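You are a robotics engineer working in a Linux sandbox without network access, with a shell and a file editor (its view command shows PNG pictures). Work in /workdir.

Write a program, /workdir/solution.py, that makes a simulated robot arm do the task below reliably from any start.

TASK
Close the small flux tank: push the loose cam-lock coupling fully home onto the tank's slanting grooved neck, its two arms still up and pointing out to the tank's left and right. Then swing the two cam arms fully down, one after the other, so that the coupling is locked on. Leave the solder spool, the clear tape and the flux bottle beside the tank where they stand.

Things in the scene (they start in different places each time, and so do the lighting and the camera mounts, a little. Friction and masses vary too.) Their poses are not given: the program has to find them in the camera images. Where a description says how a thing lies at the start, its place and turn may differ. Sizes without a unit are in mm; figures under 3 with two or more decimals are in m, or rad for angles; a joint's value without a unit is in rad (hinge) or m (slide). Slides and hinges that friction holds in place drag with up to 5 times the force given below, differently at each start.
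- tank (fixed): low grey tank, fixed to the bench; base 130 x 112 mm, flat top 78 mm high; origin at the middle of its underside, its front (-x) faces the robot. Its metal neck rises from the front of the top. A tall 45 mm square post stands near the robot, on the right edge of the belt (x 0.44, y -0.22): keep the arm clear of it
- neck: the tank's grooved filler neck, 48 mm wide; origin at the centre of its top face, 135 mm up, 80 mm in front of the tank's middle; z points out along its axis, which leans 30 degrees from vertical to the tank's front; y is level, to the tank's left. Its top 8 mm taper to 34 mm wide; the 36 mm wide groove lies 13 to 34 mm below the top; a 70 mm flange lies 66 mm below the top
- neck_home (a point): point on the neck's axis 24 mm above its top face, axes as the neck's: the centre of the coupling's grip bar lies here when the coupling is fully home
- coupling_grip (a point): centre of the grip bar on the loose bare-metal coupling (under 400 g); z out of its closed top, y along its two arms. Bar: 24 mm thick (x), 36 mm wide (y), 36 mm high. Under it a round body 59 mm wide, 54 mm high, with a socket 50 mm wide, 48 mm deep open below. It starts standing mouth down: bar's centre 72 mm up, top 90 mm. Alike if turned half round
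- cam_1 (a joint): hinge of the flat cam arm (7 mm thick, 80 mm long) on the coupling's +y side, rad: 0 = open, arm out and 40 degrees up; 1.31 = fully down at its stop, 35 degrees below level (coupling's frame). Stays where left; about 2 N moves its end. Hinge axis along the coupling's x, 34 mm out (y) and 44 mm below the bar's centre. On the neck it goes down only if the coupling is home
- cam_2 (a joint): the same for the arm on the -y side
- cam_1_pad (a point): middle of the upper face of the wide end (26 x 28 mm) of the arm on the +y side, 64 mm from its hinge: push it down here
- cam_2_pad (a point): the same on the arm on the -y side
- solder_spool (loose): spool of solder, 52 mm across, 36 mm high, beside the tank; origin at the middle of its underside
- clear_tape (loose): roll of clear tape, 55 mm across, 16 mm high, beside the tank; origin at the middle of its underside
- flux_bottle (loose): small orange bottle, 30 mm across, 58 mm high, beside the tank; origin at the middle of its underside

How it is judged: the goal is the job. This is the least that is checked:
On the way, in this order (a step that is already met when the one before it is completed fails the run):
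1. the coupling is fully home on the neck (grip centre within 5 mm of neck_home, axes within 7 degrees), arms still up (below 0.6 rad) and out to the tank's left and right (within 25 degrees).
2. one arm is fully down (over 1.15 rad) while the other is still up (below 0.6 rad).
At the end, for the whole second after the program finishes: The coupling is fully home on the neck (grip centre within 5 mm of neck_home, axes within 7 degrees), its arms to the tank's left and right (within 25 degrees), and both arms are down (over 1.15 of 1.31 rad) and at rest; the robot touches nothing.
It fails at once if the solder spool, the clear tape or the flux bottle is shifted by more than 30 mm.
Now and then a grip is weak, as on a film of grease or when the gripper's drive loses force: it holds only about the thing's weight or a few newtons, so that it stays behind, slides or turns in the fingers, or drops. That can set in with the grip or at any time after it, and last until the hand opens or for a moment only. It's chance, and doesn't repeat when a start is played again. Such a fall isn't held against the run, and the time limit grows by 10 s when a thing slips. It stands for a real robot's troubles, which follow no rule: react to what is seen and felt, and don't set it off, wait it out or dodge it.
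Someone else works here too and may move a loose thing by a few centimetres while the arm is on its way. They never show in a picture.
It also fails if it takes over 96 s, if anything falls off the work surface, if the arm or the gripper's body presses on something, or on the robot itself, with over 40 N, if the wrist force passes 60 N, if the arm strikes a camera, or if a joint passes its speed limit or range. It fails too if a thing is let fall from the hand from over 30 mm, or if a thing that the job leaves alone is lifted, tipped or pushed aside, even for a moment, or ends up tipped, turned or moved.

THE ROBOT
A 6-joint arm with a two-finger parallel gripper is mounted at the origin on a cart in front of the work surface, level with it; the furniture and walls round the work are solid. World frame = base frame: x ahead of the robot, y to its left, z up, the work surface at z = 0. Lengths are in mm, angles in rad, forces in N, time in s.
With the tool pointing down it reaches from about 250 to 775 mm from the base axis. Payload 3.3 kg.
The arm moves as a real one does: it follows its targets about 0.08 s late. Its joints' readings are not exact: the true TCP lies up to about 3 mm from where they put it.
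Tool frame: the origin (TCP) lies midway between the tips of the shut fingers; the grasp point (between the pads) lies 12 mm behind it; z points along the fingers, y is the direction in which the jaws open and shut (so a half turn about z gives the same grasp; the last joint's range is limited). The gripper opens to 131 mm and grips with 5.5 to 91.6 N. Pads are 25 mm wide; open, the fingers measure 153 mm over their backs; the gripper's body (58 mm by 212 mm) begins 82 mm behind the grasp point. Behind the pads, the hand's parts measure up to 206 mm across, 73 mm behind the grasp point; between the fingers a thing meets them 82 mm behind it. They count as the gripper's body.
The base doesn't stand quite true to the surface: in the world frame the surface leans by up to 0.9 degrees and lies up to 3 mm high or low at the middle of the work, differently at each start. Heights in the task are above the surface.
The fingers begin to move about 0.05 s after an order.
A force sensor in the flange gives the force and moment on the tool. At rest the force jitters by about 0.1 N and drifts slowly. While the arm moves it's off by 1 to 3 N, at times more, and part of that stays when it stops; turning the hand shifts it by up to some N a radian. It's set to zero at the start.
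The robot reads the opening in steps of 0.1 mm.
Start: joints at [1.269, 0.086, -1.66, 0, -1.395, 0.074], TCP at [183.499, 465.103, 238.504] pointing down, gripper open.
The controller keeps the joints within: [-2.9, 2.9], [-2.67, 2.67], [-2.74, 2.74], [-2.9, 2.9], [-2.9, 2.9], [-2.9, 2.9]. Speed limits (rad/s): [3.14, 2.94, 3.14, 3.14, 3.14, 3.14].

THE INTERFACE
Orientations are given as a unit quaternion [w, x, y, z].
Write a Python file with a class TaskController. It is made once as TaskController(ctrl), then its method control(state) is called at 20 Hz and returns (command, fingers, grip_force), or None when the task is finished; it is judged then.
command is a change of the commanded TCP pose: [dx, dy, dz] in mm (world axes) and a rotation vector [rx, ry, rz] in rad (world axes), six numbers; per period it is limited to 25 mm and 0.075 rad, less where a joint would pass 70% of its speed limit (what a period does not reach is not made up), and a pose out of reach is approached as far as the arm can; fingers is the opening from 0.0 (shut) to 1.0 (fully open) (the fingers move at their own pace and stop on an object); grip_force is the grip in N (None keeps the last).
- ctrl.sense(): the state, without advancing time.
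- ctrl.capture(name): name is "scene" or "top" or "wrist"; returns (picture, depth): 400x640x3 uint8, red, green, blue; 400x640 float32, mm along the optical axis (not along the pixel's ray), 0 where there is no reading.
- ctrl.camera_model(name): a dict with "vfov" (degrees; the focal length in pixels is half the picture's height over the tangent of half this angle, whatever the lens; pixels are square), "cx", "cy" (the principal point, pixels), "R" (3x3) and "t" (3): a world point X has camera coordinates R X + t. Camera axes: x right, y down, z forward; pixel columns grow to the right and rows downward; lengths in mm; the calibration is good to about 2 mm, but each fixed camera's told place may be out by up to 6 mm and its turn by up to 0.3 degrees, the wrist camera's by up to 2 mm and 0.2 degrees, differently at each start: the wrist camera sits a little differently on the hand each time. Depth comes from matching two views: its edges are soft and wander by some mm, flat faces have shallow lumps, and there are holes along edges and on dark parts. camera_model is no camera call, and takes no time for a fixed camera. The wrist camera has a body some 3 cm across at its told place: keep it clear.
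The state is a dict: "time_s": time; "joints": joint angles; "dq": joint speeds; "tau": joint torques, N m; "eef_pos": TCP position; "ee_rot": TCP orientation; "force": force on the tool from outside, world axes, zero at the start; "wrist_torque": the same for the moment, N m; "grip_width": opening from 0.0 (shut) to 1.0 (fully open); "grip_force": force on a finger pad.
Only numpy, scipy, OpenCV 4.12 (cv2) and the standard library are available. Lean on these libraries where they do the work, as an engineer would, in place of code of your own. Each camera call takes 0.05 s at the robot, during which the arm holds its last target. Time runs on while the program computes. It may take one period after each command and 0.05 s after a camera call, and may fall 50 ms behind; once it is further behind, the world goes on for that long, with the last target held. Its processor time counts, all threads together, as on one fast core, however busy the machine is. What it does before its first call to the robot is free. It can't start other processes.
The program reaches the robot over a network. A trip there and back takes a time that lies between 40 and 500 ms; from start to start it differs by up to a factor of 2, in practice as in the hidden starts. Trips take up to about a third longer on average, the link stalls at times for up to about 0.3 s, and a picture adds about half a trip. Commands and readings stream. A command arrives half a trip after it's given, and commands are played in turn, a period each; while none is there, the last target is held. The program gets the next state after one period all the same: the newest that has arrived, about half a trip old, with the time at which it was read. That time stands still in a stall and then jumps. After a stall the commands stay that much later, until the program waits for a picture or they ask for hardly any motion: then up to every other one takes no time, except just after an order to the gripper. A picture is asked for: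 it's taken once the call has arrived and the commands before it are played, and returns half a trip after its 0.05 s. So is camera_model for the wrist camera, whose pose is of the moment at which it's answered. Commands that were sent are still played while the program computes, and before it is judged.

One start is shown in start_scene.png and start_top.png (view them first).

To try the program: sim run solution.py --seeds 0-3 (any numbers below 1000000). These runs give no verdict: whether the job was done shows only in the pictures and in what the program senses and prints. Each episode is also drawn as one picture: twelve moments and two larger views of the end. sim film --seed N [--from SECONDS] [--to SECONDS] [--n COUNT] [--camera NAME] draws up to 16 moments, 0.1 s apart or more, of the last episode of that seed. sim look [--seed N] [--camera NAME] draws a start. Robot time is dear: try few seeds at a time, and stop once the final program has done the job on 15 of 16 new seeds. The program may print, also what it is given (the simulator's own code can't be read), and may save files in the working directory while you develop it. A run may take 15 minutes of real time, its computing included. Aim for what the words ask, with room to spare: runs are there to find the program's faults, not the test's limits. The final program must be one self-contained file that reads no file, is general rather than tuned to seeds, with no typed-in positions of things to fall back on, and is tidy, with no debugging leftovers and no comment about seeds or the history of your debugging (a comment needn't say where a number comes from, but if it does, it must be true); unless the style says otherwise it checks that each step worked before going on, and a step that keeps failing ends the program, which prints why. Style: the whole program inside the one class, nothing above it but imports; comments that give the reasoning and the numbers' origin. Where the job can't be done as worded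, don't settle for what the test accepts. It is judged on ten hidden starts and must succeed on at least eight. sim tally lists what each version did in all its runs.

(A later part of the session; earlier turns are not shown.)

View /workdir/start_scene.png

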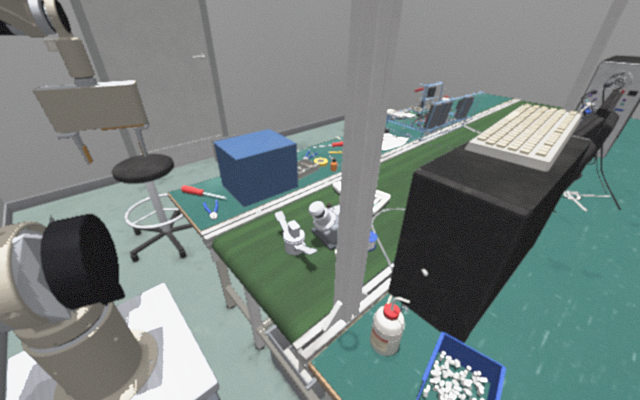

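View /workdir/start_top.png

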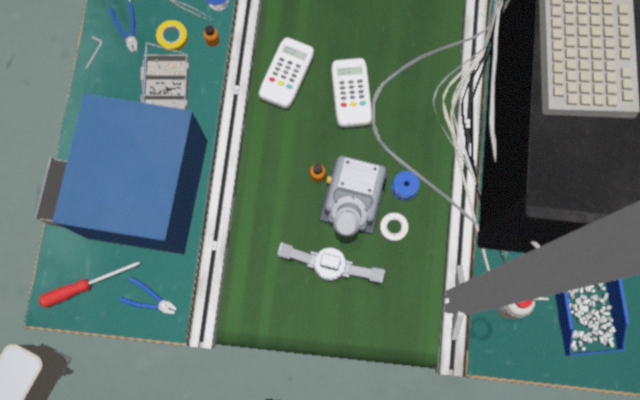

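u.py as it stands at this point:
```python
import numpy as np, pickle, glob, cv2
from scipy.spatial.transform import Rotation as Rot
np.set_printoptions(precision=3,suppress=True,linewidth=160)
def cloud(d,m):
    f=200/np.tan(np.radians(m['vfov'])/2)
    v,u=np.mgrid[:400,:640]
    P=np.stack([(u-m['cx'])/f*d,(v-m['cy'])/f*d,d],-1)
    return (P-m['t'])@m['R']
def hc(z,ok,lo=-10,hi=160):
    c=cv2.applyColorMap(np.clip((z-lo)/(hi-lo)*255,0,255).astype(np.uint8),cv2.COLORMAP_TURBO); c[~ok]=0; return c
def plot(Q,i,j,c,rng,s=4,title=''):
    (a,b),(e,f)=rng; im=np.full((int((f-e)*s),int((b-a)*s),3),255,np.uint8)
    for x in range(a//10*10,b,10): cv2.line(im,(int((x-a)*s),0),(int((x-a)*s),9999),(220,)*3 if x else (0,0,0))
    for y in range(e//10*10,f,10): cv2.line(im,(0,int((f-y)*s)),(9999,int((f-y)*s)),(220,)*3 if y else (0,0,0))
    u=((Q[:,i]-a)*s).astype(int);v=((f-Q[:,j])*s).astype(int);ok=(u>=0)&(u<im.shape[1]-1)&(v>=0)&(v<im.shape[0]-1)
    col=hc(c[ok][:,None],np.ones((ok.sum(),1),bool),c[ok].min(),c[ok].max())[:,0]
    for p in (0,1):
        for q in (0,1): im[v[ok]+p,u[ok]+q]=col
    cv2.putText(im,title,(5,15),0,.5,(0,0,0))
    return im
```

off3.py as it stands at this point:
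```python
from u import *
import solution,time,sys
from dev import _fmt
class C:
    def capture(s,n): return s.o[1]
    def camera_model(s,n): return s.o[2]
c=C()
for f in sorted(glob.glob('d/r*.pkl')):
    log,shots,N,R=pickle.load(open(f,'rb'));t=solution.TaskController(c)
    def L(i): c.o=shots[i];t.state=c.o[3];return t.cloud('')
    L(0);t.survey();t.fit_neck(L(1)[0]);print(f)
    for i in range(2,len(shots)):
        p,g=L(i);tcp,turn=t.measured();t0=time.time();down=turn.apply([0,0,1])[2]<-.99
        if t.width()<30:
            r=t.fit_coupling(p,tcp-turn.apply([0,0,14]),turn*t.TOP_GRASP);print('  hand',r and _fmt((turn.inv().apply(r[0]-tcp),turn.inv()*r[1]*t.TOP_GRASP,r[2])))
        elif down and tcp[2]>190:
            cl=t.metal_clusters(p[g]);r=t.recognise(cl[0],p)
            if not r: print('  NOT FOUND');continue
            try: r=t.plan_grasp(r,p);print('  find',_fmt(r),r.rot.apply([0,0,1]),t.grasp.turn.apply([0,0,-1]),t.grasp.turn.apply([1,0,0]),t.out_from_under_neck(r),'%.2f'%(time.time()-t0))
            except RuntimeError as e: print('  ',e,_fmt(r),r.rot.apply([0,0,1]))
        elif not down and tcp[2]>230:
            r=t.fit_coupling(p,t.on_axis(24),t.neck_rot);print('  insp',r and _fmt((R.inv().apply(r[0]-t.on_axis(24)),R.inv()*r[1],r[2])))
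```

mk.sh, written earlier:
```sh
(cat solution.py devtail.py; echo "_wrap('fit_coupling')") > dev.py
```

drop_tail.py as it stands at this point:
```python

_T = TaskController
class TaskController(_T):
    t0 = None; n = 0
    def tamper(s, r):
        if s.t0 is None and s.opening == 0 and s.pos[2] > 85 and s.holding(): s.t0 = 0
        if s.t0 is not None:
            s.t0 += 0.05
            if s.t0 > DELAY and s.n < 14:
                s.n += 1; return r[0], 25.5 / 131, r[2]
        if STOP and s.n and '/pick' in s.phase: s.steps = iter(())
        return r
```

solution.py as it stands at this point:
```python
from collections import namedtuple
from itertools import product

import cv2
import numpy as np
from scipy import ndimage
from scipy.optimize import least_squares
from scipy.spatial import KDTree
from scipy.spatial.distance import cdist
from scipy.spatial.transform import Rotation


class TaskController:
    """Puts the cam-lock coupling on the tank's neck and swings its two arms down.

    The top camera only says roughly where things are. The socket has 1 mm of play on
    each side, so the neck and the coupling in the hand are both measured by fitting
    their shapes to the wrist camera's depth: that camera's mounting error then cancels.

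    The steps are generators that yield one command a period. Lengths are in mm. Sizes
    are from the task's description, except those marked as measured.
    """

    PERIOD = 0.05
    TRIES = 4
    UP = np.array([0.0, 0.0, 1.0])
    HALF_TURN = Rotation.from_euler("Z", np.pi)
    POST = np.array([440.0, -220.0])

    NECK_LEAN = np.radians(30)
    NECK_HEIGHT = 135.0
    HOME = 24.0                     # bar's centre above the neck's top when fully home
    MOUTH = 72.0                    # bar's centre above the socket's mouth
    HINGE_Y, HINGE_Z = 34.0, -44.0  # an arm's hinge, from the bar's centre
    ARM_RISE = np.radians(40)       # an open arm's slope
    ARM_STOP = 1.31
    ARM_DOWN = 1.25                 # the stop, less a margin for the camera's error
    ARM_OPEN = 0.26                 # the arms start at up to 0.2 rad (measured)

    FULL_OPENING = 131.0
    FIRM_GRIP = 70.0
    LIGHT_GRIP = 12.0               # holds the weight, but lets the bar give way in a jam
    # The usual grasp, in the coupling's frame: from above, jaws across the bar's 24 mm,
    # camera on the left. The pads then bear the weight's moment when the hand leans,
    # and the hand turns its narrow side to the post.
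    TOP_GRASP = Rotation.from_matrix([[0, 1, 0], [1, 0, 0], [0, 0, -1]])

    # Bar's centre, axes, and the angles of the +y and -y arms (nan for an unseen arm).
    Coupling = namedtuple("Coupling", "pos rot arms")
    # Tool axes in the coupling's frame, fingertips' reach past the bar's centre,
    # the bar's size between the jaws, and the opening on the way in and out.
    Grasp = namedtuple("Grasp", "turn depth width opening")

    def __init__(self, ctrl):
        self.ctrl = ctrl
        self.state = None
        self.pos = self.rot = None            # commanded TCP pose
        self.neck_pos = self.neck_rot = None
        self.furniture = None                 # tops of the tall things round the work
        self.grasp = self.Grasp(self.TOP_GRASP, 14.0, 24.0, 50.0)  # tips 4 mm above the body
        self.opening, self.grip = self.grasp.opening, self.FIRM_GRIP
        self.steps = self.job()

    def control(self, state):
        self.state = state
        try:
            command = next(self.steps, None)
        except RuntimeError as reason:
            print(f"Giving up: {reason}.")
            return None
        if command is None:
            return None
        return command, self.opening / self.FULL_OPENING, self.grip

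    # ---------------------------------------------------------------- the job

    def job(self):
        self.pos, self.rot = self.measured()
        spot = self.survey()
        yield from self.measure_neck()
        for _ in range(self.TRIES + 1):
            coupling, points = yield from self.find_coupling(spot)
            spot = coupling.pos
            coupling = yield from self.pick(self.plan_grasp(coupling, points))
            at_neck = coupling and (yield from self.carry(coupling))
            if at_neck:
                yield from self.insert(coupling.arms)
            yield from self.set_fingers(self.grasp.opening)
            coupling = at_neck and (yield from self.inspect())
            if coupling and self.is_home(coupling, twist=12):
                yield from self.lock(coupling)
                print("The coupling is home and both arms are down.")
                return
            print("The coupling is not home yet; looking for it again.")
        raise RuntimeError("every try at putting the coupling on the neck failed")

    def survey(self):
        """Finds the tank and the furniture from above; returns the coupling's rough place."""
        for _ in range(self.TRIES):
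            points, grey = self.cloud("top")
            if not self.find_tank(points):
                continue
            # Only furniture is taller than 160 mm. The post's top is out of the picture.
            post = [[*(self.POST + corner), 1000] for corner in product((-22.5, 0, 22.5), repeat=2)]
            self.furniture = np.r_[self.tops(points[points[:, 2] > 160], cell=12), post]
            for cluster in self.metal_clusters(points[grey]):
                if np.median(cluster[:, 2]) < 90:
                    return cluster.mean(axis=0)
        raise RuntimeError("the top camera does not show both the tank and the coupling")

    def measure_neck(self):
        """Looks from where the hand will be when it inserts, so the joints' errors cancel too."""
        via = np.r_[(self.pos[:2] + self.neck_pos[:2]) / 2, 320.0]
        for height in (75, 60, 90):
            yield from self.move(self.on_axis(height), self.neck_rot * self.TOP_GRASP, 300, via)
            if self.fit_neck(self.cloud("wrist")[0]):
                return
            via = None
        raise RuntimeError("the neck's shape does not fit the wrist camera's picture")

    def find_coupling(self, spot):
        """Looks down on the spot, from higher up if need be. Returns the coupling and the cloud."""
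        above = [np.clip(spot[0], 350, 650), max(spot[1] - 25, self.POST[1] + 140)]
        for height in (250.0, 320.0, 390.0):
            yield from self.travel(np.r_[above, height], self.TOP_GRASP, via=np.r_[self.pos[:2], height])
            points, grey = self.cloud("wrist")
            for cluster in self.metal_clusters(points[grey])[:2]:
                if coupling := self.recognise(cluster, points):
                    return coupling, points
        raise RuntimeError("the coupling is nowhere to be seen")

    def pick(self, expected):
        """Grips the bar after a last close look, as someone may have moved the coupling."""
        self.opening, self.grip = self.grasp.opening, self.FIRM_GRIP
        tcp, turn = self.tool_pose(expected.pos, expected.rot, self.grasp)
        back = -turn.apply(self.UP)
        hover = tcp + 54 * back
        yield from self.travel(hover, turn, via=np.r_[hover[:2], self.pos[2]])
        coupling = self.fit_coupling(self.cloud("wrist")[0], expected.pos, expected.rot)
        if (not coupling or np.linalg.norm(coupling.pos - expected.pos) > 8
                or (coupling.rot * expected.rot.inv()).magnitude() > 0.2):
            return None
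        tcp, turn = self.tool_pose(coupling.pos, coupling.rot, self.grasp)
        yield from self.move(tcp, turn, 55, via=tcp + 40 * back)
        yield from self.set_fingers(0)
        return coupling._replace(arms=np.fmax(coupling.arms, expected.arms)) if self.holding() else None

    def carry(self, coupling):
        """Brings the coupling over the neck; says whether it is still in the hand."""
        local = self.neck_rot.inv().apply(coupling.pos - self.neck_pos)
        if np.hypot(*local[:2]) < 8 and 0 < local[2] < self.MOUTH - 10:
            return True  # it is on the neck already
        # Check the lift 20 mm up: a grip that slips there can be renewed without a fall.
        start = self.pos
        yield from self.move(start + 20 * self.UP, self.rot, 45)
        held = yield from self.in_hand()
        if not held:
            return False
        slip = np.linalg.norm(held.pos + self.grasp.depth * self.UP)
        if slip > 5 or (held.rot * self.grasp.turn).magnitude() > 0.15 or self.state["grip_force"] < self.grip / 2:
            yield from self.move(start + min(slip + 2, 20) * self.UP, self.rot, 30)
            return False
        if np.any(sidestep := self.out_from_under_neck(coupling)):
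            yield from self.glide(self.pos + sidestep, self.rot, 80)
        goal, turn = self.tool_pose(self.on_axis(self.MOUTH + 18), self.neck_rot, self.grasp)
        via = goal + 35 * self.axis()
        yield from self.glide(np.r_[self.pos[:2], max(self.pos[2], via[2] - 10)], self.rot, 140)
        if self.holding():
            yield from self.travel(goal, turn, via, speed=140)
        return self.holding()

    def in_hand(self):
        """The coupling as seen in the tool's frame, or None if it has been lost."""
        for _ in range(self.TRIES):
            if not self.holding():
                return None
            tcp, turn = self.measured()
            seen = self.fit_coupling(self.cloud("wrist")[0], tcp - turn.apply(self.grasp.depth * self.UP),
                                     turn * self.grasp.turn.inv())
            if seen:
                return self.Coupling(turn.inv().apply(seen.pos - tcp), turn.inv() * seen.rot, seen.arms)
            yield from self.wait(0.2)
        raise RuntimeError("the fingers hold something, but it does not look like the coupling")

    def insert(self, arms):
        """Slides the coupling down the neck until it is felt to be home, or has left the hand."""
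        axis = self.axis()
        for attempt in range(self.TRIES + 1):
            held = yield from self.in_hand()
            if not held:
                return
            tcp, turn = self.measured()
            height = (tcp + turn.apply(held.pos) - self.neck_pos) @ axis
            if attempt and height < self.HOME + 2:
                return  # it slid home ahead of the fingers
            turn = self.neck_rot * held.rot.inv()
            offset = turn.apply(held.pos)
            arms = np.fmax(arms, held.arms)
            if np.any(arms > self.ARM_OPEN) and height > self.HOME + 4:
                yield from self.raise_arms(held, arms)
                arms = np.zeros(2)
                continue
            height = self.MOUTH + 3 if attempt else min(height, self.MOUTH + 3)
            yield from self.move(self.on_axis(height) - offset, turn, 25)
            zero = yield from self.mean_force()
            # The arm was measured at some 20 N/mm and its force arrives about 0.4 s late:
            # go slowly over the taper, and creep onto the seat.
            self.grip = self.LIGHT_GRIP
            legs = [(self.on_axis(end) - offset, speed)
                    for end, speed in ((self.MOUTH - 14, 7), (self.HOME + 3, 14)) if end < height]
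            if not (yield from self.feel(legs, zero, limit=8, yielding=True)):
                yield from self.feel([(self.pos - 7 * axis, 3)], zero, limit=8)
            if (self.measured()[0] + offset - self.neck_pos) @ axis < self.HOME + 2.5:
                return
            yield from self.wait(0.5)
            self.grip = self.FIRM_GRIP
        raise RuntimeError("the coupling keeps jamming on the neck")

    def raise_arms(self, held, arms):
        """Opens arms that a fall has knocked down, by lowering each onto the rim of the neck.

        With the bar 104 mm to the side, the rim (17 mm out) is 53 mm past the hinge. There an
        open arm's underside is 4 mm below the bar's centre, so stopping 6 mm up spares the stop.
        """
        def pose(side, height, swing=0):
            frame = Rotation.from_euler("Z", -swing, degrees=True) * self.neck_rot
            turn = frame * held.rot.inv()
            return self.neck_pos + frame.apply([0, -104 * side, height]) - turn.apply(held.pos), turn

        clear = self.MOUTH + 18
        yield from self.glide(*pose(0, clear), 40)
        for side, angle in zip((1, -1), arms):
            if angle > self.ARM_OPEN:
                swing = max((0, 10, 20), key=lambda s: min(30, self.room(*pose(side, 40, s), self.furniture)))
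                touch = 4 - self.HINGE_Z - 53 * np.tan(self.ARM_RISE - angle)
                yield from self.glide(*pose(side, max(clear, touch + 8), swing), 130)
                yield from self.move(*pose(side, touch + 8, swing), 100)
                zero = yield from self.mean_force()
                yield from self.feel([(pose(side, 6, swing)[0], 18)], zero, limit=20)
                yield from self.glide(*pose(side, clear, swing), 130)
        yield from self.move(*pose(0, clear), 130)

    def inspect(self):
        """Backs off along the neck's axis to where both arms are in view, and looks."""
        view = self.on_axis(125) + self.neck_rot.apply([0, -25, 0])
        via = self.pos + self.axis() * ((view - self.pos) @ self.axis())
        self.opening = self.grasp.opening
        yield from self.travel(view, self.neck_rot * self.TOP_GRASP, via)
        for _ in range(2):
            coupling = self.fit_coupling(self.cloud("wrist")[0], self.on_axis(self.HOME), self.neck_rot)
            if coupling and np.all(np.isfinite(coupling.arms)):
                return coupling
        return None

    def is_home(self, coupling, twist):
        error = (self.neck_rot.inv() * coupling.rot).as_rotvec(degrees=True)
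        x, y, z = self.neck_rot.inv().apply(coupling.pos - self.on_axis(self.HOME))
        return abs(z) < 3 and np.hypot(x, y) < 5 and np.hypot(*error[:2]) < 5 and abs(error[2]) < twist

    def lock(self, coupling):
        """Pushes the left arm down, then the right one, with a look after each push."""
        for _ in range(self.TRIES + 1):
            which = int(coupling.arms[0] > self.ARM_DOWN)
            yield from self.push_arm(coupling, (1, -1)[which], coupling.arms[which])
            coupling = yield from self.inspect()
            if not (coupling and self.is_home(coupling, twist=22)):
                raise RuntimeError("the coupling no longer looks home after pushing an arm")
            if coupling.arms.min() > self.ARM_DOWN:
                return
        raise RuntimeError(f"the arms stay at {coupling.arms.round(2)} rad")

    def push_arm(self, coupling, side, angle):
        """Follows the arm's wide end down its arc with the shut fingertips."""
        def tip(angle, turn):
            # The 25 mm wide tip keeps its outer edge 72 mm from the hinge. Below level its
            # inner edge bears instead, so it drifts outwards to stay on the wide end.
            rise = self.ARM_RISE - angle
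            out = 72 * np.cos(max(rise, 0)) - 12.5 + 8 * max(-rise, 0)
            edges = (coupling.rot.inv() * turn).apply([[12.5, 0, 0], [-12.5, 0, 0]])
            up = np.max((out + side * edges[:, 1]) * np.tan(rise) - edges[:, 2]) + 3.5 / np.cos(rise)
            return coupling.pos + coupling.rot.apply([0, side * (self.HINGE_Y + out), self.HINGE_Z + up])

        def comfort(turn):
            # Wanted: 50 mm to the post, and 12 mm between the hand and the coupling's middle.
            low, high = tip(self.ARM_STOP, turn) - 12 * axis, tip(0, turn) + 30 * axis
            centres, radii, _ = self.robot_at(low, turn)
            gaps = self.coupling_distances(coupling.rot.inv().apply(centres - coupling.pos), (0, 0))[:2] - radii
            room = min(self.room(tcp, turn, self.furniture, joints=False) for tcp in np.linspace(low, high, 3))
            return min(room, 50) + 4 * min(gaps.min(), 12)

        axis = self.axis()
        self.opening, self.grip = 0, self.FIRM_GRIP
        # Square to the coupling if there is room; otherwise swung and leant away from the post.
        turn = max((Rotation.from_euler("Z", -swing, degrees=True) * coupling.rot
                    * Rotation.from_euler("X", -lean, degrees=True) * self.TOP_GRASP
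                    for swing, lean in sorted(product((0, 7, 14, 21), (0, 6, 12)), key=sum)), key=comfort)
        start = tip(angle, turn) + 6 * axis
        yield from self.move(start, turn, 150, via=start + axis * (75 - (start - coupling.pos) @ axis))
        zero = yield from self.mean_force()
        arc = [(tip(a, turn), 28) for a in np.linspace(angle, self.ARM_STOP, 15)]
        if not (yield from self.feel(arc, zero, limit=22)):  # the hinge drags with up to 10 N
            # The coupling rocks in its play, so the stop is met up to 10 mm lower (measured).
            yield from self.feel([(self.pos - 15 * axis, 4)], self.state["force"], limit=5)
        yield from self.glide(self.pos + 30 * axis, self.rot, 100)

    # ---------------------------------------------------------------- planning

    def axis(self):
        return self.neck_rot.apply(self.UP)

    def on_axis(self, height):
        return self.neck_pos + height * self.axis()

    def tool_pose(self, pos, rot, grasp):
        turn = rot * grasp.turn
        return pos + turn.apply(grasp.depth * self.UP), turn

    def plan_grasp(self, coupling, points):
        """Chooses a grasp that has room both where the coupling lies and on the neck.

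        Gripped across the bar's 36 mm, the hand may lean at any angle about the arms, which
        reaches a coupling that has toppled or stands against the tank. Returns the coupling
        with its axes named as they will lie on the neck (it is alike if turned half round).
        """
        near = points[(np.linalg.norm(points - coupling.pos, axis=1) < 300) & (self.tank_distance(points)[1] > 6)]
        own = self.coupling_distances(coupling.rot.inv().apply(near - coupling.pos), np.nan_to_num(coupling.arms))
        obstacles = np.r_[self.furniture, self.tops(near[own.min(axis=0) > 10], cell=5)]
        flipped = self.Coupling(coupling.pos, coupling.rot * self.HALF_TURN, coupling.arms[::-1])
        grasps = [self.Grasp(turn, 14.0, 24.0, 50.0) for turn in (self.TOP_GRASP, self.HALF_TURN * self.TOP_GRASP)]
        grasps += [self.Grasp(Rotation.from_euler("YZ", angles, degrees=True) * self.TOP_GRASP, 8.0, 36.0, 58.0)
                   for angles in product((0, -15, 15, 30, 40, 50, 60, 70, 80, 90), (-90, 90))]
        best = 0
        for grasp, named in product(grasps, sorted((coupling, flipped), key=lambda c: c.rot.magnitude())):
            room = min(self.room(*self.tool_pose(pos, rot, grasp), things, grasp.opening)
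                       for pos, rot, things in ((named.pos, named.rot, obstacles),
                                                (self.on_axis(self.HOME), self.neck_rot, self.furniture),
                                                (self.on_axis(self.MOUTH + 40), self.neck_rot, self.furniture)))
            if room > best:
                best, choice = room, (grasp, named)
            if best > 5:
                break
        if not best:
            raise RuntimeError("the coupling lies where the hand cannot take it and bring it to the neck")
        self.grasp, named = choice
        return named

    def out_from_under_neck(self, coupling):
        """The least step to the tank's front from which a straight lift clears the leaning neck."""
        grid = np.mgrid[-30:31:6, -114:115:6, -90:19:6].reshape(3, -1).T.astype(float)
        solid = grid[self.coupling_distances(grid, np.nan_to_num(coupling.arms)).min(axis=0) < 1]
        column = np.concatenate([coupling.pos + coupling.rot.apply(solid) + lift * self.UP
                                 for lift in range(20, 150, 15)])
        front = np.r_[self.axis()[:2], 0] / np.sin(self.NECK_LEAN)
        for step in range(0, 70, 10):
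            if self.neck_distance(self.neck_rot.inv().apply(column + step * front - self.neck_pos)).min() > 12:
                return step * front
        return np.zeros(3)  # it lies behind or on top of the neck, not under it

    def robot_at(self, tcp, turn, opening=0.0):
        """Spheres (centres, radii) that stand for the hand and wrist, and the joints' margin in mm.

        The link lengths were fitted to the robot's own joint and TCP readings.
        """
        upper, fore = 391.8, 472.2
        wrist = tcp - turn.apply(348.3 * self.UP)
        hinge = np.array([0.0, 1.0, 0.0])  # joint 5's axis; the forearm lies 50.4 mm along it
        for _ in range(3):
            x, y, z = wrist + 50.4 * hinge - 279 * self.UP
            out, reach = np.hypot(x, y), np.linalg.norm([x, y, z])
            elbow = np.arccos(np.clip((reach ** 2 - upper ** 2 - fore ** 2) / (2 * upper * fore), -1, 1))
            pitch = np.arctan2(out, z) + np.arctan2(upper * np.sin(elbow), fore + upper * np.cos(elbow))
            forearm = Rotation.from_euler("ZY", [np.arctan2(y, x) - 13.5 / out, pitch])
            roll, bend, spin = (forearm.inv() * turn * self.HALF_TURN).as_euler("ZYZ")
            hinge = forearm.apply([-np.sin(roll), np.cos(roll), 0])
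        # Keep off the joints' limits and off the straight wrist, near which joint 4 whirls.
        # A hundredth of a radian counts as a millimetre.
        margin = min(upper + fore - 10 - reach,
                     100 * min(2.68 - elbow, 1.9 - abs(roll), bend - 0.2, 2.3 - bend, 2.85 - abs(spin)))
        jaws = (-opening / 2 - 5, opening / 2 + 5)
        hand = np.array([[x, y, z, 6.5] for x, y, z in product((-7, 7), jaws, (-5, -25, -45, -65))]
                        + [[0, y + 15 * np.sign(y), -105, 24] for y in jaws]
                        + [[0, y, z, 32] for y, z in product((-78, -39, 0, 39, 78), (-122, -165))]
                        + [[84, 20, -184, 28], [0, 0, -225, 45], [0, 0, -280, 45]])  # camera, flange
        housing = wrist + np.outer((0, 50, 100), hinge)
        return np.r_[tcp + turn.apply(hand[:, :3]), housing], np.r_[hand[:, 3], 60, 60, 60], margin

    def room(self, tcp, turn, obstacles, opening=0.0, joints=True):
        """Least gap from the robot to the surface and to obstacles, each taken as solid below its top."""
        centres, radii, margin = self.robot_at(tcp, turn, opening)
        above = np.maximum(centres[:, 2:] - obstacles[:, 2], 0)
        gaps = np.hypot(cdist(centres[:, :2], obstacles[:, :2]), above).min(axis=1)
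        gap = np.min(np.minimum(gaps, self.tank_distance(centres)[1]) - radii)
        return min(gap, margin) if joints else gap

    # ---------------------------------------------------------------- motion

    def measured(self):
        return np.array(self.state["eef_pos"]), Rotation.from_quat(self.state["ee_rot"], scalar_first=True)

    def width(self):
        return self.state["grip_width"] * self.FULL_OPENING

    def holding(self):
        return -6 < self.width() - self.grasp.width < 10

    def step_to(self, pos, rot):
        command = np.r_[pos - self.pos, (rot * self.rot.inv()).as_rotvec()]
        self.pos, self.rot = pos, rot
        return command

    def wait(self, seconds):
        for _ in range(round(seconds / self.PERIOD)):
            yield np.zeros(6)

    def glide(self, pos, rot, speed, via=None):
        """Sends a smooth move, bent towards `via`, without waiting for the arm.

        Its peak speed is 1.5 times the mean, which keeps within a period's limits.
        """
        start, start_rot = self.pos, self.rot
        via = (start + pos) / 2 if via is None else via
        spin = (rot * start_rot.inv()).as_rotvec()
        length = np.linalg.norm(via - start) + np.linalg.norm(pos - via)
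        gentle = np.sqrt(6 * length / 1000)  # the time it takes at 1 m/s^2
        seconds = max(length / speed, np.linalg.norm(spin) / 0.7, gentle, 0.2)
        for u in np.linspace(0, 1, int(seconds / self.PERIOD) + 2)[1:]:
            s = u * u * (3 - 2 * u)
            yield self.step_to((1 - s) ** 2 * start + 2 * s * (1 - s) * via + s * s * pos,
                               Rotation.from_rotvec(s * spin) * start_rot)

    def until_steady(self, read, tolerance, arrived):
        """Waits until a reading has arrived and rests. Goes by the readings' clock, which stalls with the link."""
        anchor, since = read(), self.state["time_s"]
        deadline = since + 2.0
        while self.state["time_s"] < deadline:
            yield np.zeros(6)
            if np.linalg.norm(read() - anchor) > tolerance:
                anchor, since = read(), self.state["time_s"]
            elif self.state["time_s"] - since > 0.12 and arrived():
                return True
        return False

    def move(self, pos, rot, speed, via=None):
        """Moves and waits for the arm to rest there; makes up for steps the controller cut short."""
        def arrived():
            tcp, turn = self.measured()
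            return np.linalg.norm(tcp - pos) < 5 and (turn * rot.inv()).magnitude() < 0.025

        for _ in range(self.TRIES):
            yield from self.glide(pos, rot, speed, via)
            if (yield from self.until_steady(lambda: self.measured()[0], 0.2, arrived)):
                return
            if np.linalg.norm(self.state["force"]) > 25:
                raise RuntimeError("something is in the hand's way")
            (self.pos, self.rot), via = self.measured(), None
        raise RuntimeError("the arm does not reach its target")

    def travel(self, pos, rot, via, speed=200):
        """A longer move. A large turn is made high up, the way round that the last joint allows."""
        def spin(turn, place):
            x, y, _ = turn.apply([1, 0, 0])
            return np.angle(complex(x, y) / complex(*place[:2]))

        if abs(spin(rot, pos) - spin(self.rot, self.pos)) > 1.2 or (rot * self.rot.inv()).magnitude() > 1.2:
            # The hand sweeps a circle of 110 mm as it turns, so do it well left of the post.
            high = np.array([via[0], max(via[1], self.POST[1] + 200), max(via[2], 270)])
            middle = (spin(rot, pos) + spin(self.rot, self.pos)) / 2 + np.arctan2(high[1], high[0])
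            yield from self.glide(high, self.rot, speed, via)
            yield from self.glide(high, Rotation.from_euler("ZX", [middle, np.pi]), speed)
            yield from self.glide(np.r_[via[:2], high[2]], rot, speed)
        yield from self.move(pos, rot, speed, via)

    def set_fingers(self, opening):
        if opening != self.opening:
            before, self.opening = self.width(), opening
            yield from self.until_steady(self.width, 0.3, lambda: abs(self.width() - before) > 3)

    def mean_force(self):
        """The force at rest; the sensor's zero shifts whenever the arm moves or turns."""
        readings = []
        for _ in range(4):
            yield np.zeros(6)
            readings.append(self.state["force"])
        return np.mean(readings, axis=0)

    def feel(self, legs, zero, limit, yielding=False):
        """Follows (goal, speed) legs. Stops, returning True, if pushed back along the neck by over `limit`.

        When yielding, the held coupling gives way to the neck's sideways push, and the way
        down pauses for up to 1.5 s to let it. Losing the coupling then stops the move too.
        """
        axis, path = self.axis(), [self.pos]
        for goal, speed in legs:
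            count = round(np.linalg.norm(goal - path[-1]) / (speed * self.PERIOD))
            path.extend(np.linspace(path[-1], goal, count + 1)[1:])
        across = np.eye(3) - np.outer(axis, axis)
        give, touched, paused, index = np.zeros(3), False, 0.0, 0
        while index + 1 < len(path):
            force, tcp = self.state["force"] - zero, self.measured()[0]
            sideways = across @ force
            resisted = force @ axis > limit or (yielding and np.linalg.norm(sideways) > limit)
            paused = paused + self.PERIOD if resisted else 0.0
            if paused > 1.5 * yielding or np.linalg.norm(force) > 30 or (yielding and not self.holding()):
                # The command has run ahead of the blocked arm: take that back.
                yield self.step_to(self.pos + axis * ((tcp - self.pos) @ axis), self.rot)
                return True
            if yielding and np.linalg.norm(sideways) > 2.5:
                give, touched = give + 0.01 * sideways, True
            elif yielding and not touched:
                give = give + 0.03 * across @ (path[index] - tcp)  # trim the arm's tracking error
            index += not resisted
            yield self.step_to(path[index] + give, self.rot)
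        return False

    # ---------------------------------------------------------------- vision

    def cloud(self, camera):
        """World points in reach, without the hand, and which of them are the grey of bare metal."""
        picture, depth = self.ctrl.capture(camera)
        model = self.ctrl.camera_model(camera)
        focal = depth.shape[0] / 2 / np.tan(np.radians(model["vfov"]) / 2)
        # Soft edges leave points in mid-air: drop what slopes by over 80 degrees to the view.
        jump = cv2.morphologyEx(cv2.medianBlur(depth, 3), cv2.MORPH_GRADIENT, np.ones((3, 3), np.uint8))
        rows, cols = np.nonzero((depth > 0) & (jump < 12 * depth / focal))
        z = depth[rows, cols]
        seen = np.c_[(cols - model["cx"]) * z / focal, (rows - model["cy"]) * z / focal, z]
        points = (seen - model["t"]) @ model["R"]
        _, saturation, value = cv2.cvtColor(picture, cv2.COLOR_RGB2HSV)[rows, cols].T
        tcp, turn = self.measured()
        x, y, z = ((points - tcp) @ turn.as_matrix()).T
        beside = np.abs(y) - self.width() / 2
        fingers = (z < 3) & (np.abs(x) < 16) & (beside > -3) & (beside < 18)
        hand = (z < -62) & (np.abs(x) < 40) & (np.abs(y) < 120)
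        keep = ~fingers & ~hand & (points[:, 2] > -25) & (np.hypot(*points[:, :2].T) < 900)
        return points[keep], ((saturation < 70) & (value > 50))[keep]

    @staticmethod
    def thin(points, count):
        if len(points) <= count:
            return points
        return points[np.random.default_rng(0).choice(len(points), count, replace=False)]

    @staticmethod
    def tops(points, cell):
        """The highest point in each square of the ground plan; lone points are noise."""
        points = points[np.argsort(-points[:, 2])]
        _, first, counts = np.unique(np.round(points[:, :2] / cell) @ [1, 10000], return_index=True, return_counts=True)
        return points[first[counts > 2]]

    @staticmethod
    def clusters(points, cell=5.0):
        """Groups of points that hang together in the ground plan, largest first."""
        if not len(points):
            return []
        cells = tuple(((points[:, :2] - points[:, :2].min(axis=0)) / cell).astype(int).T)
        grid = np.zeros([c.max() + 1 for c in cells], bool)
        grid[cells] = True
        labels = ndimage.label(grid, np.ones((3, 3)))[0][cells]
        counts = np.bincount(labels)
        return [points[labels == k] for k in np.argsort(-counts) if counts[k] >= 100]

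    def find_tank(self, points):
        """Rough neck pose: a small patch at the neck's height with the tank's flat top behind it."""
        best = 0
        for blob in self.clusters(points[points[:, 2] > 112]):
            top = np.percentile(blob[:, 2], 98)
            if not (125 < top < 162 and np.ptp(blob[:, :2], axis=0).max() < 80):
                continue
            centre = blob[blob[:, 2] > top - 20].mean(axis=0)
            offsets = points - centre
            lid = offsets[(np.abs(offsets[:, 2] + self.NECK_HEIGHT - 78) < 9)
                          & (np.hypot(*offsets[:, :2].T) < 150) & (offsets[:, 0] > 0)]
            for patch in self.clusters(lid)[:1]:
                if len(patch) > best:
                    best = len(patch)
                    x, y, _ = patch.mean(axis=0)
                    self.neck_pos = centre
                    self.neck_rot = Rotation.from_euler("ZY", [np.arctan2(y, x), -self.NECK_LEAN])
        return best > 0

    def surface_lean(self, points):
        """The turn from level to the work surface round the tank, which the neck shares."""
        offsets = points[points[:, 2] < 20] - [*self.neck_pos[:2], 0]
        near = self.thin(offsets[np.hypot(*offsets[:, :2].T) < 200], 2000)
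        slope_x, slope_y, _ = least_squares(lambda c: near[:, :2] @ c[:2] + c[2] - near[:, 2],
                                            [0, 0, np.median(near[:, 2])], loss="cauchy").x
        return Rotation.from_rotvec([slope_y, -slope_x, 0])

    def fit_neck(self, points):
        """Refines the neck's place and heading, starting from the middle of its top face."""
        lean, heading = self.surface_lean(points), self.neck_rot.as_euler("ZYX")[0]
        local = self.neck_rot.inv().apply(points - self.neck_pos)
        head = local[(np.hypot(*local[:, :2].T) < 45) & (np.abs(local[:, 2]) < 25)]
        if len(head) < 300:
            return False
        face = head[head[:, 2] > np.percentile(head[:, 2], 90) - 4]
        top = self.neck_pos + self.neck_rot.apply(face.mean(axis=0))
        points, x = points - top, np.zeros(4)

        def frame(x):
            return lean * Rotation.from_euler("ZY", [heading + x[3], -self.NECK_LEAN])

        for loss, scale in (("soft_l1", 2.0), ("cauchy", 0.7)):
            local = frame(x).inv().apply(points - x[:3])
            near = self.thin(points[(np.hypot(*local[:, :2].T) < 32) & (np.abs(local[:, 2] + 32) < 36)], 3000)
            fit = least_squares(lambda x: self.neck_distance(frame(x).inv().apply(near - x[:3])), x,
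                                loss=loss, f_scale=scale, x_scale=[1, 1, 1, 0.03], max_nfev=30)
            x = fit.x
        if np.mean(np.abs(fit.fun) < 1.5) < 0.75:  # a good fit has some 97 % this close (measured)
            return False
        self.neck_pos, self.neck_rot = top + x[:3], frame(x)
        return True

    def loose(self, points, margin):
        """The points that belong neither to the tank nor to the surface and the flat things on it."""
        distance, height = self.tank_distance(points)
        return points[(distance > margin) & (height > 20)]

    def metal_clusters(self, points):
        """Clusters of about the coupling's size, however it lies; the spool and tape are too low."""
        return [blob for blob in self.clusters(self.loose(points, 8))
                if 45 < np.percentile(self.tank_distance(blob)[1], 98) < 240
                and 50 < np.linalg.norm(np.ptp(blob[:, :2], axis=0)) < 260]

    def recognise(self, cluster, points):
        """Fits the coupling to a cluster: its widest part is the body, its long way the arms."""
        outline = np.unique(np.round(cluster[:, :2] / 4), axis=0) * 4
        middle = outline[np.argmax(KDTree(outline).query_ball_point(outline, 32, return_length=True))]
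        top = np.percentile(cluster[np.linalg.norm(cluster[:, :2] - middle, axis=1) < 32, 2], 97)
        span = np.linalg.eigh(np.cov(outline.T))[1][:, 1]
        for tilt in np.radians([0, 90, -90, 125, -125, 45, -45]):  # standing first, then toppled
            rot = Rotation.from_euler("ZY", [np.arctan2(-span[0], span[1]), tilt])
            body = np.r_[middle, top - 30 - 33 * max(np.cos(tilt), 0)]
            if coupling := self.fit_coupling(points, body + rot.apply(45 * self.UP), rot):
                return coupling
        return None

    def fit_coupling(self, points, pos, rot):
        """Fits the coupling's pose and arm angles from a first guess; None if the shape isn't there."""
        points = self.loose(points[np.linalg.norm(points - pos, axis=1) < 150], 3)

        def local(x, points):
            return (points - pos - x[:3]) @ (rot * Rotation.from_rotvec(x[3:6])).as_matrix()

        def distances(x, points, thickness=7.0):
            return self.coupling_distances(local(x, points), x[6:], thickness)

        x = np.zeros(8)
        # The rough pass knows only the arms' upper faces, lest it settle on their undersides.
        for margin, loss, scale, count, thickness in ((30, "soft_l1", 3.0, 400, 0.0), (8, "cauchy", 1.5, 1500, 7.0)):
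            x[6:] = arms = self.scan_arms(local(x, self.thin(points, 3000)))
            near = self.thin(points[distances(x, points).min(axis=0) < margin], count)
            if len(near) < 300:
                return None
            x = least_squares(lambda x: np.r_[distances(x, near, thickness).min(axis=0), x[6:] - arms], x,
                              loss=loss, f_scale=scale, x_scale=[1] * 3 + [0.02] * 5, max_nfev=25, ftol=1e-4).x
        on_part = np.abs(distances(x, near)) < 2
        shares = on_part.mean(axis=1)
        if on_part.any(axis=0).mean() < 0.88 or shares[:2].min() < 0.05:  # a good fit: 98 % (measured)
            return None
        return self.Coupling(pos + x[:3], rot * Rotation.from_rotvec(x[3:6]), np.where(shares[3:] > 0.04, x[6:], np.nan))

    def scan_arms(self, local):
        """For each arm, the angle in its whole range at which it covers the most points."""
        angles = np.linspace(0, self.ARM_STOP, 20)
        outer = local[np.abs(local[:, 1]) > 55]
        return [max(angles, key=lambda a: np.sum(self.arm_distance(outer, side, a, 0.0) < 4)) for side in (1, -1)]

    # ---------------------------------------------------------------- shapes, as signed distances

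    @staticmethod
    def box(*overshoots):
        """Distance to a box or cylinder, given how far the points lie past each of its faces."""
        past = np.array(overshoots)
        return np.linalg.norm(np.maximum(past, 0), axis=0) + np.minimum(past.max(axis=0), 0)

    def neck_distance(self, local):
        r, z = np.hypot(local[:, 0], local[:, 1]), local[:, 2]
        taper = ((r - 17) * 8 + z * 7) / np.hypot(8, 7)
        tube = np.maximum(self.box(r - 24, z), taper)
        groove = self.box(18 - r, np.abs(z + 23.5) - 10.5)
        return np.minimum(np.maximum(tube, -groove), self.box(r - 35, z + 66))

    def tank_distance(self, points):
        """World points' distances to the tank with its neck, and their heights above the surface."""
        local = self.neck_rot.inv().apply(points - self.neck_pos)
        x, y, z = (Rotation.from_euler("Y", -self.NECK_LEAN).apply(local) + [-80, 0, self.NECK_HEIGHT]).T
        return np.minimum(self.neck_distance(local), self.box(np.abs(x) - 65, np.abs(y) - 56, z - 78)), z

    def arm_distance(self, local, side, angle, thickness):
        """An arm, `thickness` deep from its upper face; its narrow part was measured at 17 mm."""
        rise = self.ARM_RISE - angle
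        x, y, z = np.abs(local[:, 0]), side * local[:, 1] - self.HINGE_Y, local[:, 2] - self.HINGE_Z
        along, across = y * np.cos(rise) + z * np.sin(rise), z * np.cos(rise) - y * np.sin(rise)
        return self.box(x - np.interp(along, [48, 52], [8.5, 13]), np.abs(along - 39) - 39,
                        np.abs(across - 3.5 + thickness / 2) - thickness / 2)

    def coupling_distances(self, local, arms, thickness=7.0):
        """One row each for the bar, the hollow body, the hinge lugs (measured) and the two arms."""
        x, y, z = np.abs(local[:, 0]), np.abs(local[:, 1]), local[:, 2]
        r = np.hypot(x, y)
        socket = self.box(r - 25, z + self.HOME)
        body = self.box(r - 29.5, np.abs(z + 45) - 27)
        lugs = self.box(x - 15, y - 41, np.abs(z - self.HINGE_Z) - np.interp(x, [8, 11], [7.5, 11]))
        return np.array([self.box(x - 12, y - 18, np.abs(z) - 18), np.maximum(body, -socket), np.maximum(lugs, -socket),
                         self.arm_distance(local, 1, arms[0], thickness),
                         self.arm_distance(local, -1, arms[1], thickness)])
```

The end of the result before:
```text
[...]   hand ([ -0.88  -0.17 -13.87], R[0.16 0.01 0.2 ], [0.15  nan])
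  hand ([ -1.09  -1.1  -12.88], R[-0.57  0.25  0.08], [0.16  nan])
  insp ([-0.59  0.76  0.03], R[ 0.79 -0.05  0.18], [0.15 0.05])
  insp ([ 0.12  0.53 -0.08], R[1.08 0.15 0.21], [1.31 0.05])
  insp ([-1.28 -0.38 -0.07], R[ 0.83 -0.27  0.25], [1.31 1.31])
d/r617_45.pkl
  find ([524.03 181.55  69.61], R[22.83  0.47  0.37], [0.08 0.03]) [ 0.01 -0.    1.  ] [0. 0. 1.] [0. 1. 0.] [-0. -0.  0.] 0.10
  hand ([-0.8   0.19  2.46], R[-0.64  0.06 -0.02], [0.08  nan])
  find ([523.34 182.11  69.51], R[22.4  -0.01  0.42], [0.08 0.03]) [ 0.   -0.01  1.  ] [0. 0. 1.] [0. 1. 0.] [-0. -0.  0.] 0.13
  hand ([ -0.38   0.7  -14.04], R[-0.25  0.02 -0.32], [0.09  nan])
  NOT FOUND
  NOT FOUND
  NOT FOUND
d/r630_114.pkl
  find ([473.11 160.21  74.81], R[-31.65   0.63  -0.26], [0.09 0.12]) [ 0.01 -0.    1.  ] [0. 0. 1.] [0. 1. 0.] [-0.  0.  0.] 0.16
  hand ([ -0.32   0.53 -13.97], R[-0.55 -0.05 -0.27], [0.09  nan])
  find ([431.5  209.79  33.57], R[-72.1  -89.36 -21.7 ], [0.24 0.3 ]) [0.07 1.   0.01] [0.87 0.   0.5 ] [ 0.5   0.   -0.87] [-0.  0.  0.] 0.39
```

```bash
cd /workdir; cat > off4.py <<'E'
from u import *
import solution,time,sys
from dev import _fmt
class C:
    def capture(s,n): return s.o[1]
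    def camera_model(s,n): return s.o[2]
c=C()
log,shots,N,R=pickle.load(open(f'd/r{sys.argv[1]}.pkl','rb'));t=solution.TaskController(c)
def L(i): c.o=shots[i];t.state=c.o[3];return t.cloud('')
L(0);t.survey();t.fit_neck(L(1)[0]);print(len(shots))
p,g=L(int(sys.argv[2]));cl=t.metal_clusters(p[g]);print([(len(b),b.mean(0)) for b in cl])
ls=solution.least_squares
def LS(*a,**k):
    r=ls(*a,**k);print(r.x,r.nfev,round(r.cost),len(r.fun),np.mean(abs(r.fun)<2).round(2));return r
solution.least_squares=LS;print(t.recognise(cl[0],p))
m=cl[0].mean(0);Q=cl[0]-m;A=p-m;A=A[(p[:,2]>5)&(np.linalg.norm(A,axis=1)<130)];r=((-110,110),(-110,110))
cv2.imwrite('a.png',np.hstack([plot(Q,0,1,Q[:,2],r,3),plot(A,0,1,A[:,2],r,3)]))
E
python3 off4.py 617_45 -3
```

View /workdir/a.png

```text
11
[(3059, array([472.02, -12.8 ,  43.33]))]
[ 4.11 -1.04 28.39 -0.06  0.17  0.03  0.79  1.23] 25 2697 402 0.42
[ 6.17 -4.51 30.26  0.03  0.09  0.03  0.93  1.01] 18 1783 1502 0.57
[-3.75 -7.41 16.34 -0.08 -0.46 -0.03  0.96  1.41] 24 684 402 0.88
[-3.56 -4.46 16.77 -0.15 -0.42 -0.07  0.87  1.46] 13 667 1502 0.89
[ 13.64   0.83 -22.34   0.06  -0.44  -0.01   0.44   0.05] 17 249 402 0.92
[ 14.15   0.86 -22.22   0.07  -0.44  -0.02   0.45   0.04] 8 566 1502 0.92
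[ 5.34 -2.41 37.85 -0.07 -1.04  0.    0.97  1.39] 18 967 402 0.91
[ 5.48 -1.28 38.47 -0.09 -1.04 -0.01  0.96  1.31] 8 492 1502 0.92
[ 8.67 -5.61  3.48  0.05  0.17 -0.03  0.44  0.05] 11 249 402 0.92
[ 9.17 -5.57  3.59  0.06  0.17 -0.04  0.45  0.04] 8 566 1502 0.92
[ 4.27 -4.15 15.05 -0.05  0.13  0.01  0.97  1.36] 25 1230 402 0.76
[ 5.97  1.26  8.87 -0.08  0.34 -0.02  0.96  1.42] 15 649 1502 0.89
[10.03 -2.52 24.32  0.04  0.35 -0.04  0.77  0.69] 25 3483 402 0.37
[12.39  0.13 26.88  0.06  0.4   0.01  0.77  0.64] 10 1837 1502 0.55
None
```

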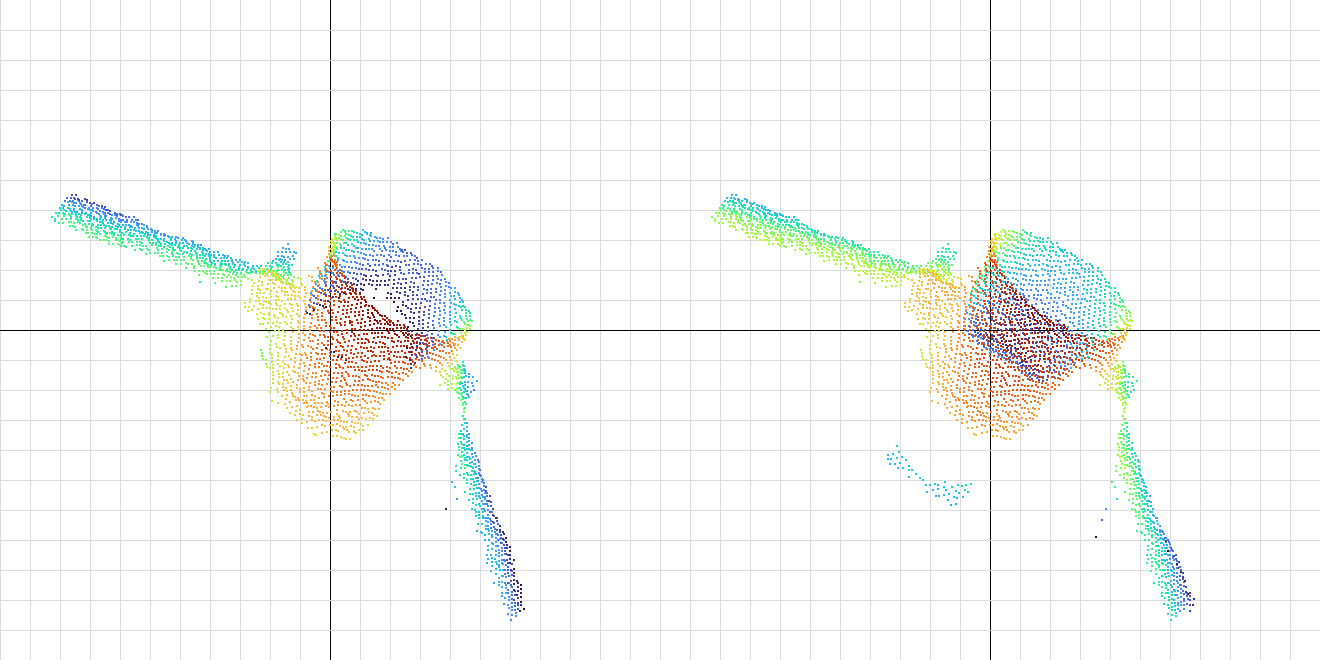

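```bash
cd /workdir; python3 - <<'E'
s=open('solution.py').read()
a=s.index("        for tilt in np.radians([0, 90"); b=s.index("    def scan_arms")
s=s[:a]+'''
        def fit(tilt):
            rot = Rotation.from_euler("ZY", [np.arctan2(-span[0], span[1]), tilt])
            body = np.r_[middle, top - 30 - 33 * max(np.cos(tilt), 0)]
            return self.fit_coupling(points, body + rot.apply(45 * self.UP), rot)

        def misfit(coupling):
            return np.minimum(np.abs(self.distances_to(coupling, cluster).min(axis=0)), 10).mean()

        standing = fit(0)
        if standing and misfit(standing) < 1:
            return standing
        toppled = map(fit, np.radians([90, -90, 125, -125, 45, -45]))
        return min(filter(None, (standing, *toppled)), key=misfit, default=None)

    def fit_coupling(self, points, pos, rot):
        """Fits the coupling's pose and arm angles from a first guess; None if the shape isn't there."""
        points = self.loose(points[np.linalg.norm(points - pos, axis=1) < 150], 3)
        # Seen from above, only the arms' upper faces are modelled, lest the fit settle on their undersides.
        upright = rot.apply(self.UP)[2] > 0.6
        thickness = 0.0 if upright else 7.0

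        def local(x, points):
            return (points - pos - x[:3]) @ (rot * Rotation.from_rotvec(x[3:6])).as_matrix()

        def distances(x, points):
            return self.coupling_distances(local(x, points), x[6:], thickness)

        x = np.zeros(8)
        for margin, loss, scale, count in ((30, "soft_l1", 3.0, 400), (8, "cauchy", 1.5, 1500)):
            x[6:] = arms = self.scan_arms(local(x, self.thin(points, 3000)))
            near = self.thin(points[distances(x, points).min(axis=0) < margin], count)
            if len(near) < 300:
                return None
            x = least_squares(lambda x: np.r_[distances(x, near).min(axis=0), x[6:] - arms], x,
                              loss=loss, f_scale=scale, x_scale=[1] * 3 + [0.02] * 5, max_nfev=25, ftol=1e-4).x
        on_part = np.abs(distances(x, near)) < 2
        bar, body, _, *arm_shares = on_part.mean(axis=1)
        # Good fits were measured to explain over 90 % of the points. A toppled body may hide the bar.
        if on_part.any(axis=0).mean() < 0.85 or body < 0.1 or (upright and bar < 0.05):
            return None
        arms = np.where(np.array(arm_shares) > 0.03, x[6:], np.nan)
        return self.Coupling(pos + x[:3], rot * Rotation.from_rotvec(x[3:6]), arms)

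'''+s[b:]
s=s.replace('''    def coupling_distances(self, local, arms, thickness=7.0):''','''    def distances_to(self, coupling, points):
        return self.coupling_distances(coupling.rot.inv().apply(points - coupling.pos), np.nan_to_num(coupling.arms))

    def coupling_distances(self, local, arms, thickness=7.0):''')
s=s.replace('''        own = self.coupling_distances(coupling.rot.inv().apply(near - coupling.pos), np.nan_to_num(coupling.arms))
        obstacles = np.r_[self.furniture, self.tops(near[own.min(axis=0) > 10], cell=5)]''','''        others = near[self.distances_to(coupling, near).min(axis=0) > 10]
        obstacles = np.r_[self.furniture, self.tops(others, cell=5)]''')
s=s.replace("self.coupling_distances(coupling.rot.inv().apply(centres - coupling.pos), (0, 0))[:2]","self.distances_to(coupling, centres)[:2]")
open('solution.py','w').write(s)
E
sh mk.sh; python3 off3.py | cut -c1-150 | grep -A9 -e 581_-1 -e 617_45 -e 630_114 -e 578_131; python3 off3.py | grep -c -e None -e NOT
```

```bash
cd /workdir; cat > dr.sh <<'E'
# usage: dr.sh seed delay
(cat dev.py; echo "DELAY=$2;STOP=0"; cat drop_tail.py) > drop$1.py; sim run drop$1.py --seeds $1
E
sed -i 's/25.5 \/ 131/27 \/ 131/; s/s.pos\[2\] > 85/s.pos[2] > 88/' drop_tail.py; sh dr.sh 21 1.1; sh dr.sh 22 1.6
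```

```text
d/r578_131.pkl
  find ([460.66 153.4   75.16], R[-23.1    0.51   0.58], [0.05 0.15]) [ 0.   -0.01  1.  ] [0. 0. 1.] [0. 1. 0.] [-0.  0.  0.] 0.19
  hand ([  0.02   1.62 -14.62], R[-0.21 -0.15  0.08], [0.05  nan])
  hand ([ -0.27   1.58 -13.94], R[-0.04 -0.13  0.23], [0.05  nan])
  insp ([-1.46  1.21  0.25], R[-1.05 -0.35 -0.25], [0.05 0.15])
  insp ([-2.06  0.92 -0.05], R[-2.42 -0.25 -0.27], [1.29 0.16])
  insp ([0.57 0.31 0.58], R[ 1.26  0.15 -0.07], [1.29 1.31])
d/r581_-1.pkl
  find ([521.25  94.78  67.12], R[-44.84   0.05   0.29], [0.2  0.04]) [-0. -0.  1.] [0. 0. 1.] [0. 1. 0.] [-0.  0.  0.] 0.16
  hand ([ -0.03   1.09 -14.42], R[ 1.27 -0.31  0.33], [0.2 nan])
  hand ([  0.21   1.35 -14.53], R[ 1.21 -0.25  0.32], [0.2 nan])
  insp ([0.59 0.56 0.07], R[ 0.75 -0.04  0.09], [0.2  0.04])
  insp ([ 0.07  0.6  -0.35], R[-0.13  0.41  0.14], [1.31 0.04])
  insp ([-1.79  0.19 -0.22], R[ 0.1  -0.31 -0.25], [1.3  1.32])
d/r596_-12.pkl
  find ([464.62 -27.57  69.48], R[-33.81  -0.07   1.14], [0.13 0.09]) [-0.01 -0.02  1.  ] [0. 0. 1.] [0. 1. 0.] [-0.  0.  0.] 0.16
  hand ([ -0.74  -1.49 -13.83], R[-0.73 -0.11 -0.1 ], [0.14  nan])
--
d/r617_45.pkl
  find ([523.08 181.29  69.68], R[22.77  0.12  0.27], [0.08 0.04]) [ 0. -0.  1.] [0. 0. 1.] [0. 1. 0.] [-0. -0.  0.] 0.16
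  hand ([-0.83  0.37  2.44], R[ 0.2  -0.04  0.15], [0.09 0.03])
  find ([523.84 182.24  69.52], R[21.76  0.16  0.4 ], [0.08 0.03]) [ 0.01 -0.01  1.  ] [0. 0. 1.] [0. 1. 0.] [-0. -0.  0.] 0.17
  hand ([ -0.44   0.94 -14.05], R[ 0.65 -0.01 -0.03], [0.09  nan])
  find ([504.3   15.16  54.69], R[-123.26  -65.2    -0.82], [1.4  0.98]) [0.51 0.75 0.42] [0.77 0.   0.64] [ 0.64  0.   -0.77] [-0. -0.  0.] 1.18
  find ([504.1   15.69  54.55], R[-124.79  -65.34    0.23], [1.38 0.99]) [0.52 0.75 0.42] [0.64 0.   0.77] [ 0.77  0.   -0.64] [-0. -0.  0.] 0.96
   the coupling lies where the hand cannot take it and bring it to the neck ([458.22 -50.84  16.74], R[-124.02  -64.72  179.24], [0.54 0.16]) [-0.52 -
d/r630_114.pkl
  find ([473.1  160.24  74.8 ], R[-31.72   0.58  -0.24], [0.1  0.12]) [ 0.01 -0.    1.  ] [0. 0. 1.] [0. 1. 0.] [-0.  0.  0.] 0.20
  hand ([ -0.36   0.62 -14.01], R[-0.39 -0.17 -0.11], [0.09  nan])
  find ([431.5  209.79  33.57], R[-72.1  -89.36 -21.7 ], [0.24 0.3 ]) [0.07 1.   0.01] [0.87 0.   0.5 ] [ 0.5   0.   -0.87] [-0.  0.  0.] 1.07
0
```

```text
seed 21: ran (98.38 s, 1.79 s of it while the program computed)
  peaks (forces smoothed over 0.04 s; joint_speed as a share of its limit): {'wrist_N': 22.65, 'joint_speed': 0.43}
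  printed:
    3.4 fit_neck True ([630.29 113.97 135.12], R[-18.08 -29.21  -0.06])
    6.3 plan_grasp ([474.17 159.77  74.84], R[-32.62   0.51  -0.42], [0.09 0.13]) ([0. 0. 1.], [0. 1. 0.], 24.00)
    12.5 pick ([474.19 158.35  74.86], R[-31.86   0.71  -0.48], [0.09 0.13]) 
    13.5 in_hand ([ -0.37   0.81 -13.88], R[  89.77    0.11 -179.91], [0.1 nan]) (23.66, 69.99)
    13.5 out_from_under_neck [-0.  0.  0.] 
    The coupling is not home yet; looking for it again.
    20.3 plan_grasp ([415.33 188.18  21.97], R[ 148.21  -65.47 -178.03], [0.3  0.37]) ([0.94 0.   0.34], [-0.34  0.    0.94], 36.00)
    29.9 pick ([415.07 184.45  20.76], R[ 148.46  -65.45 -178.95], [0.3  0.37]) 
    30.9 in_hand ([ 1.48  0.31 -7.22], R[179.6   67.14 179.86], [0.19 0.28]) (35.61, 69.94)
    30.9 out_from_under_neck [-0.  0.  0.] 
    38.0 in_hand ([ 3.13  0.8  -9.23], R[-179.44   65.38 -179.35], [0.19 0.28]) (35.61, 70.00)
    42.7 feel False ([-37.71 -95.31  -0.3 ], [-2.73 -0.95  3.38])
    48.2 feel False ([ 24.5  100.23 -35.25], [-2.5   1.96  0.76])
    51.0 raise_arms None 
    51.0 in_hand ([ 2.02  0.71 -7.99], R[-179.53   65.14 -179.33], [ 0.04 -0.  ]) (35.61, 70.00)
    57.7 feel False ([-5.94 -0.11  3.43], [-2.07  0.16 -0.95])
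    58.6 feel True ([-5.74  0.07 -2.61], [-2.35 -1.93 11.52])
    59.1 in_hand ([ 1.94  0.64 -7.5 ], R[-179.76   64.8  -179.68], [ 0.04 -0.  ]) (35.86, 12.00)
    67.3 feel False ([-5.68 -0.47  3.65], [-2.69  0.31 -0.82])
    68.3 feel True ([-5.4  -0.22 -2.66], [-3.01 -1.89  9.33])
    74.2 inspect [ 0.05 -0.01] ([-1.33 -0.48 -0.18], R[-0.53 -0.43  0.21])
    80.5 feel False ([ -0.68  94.6  -65.62], [ 0.63 -1.7   6.44])
    83.3 feel True ([ -0.22  96.84 -85.16], [ 0.72 -0.58 11.99])
    83.8 push_arm None (R[-0.53 -0.43  0.21], 50.51)
    85.9 inspect [ 1.31 -0.  ] ([-1.07  0.01 -0.71], R[-1.36  0.15 -0.06])
    91.8 feel False ([ -3.92 -97.35 -65.23], [0.59 1.36 2.86])
    94.0 feel True ([ -3.51 -98.23 -82.75], [0.31 0.21 9.43])
    94.4 push_arm None (R[-1.36  0.15 -0.06], 103.67)
    96.1 inspect [1.31 1.31] ([-0.97 -0.    0.38], R[-0.87 -0.45  0.02])
    The coupling is home and both arms are down.
    log 630_113
seed 21 drawn, picture: /workdir/pics/film_30_21.png
1 run
seed 22: ran (23.82 s, 1.08 s of it while the program computed)
  peaks (forces smoothed over 0.04 s; joint_speed as a share of its limit): {'wrist_N': 4.36, 'joint_speed': 0.35}
  printed:
    3.5 fit_neck True ([617.37  45.63 131.85], R[  0.2  -29.45   0.23])
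    6.5 plan_grasp ([522.69 182.26  69.49], R[22.25  0.04  0.29], [0.08 0.04]) ([0. 0. 1.], [0. 1. 0.], 24.00)
    12.2 pick ([522.99 181.33  69.6 ], R[22.02  0.29  0.51], [0.09 0.04]) 
    13.2 in_hand ([ -0.59   0.74 -14.3 ], R[ 90.29  -0.02 179.95], [0.09  nan]) (23.66, 69.99)
    13.2 out_from_under_neck [-0. -0.  0.] 
    The coupling is not home yet; looking for it again.
    Giving up: the coupling lies where the hand cannot take it and bring it to the neck.
    log 617_45
seed 22 drawn, picture: /workdir/pics/film_31_22.png
1 run
```

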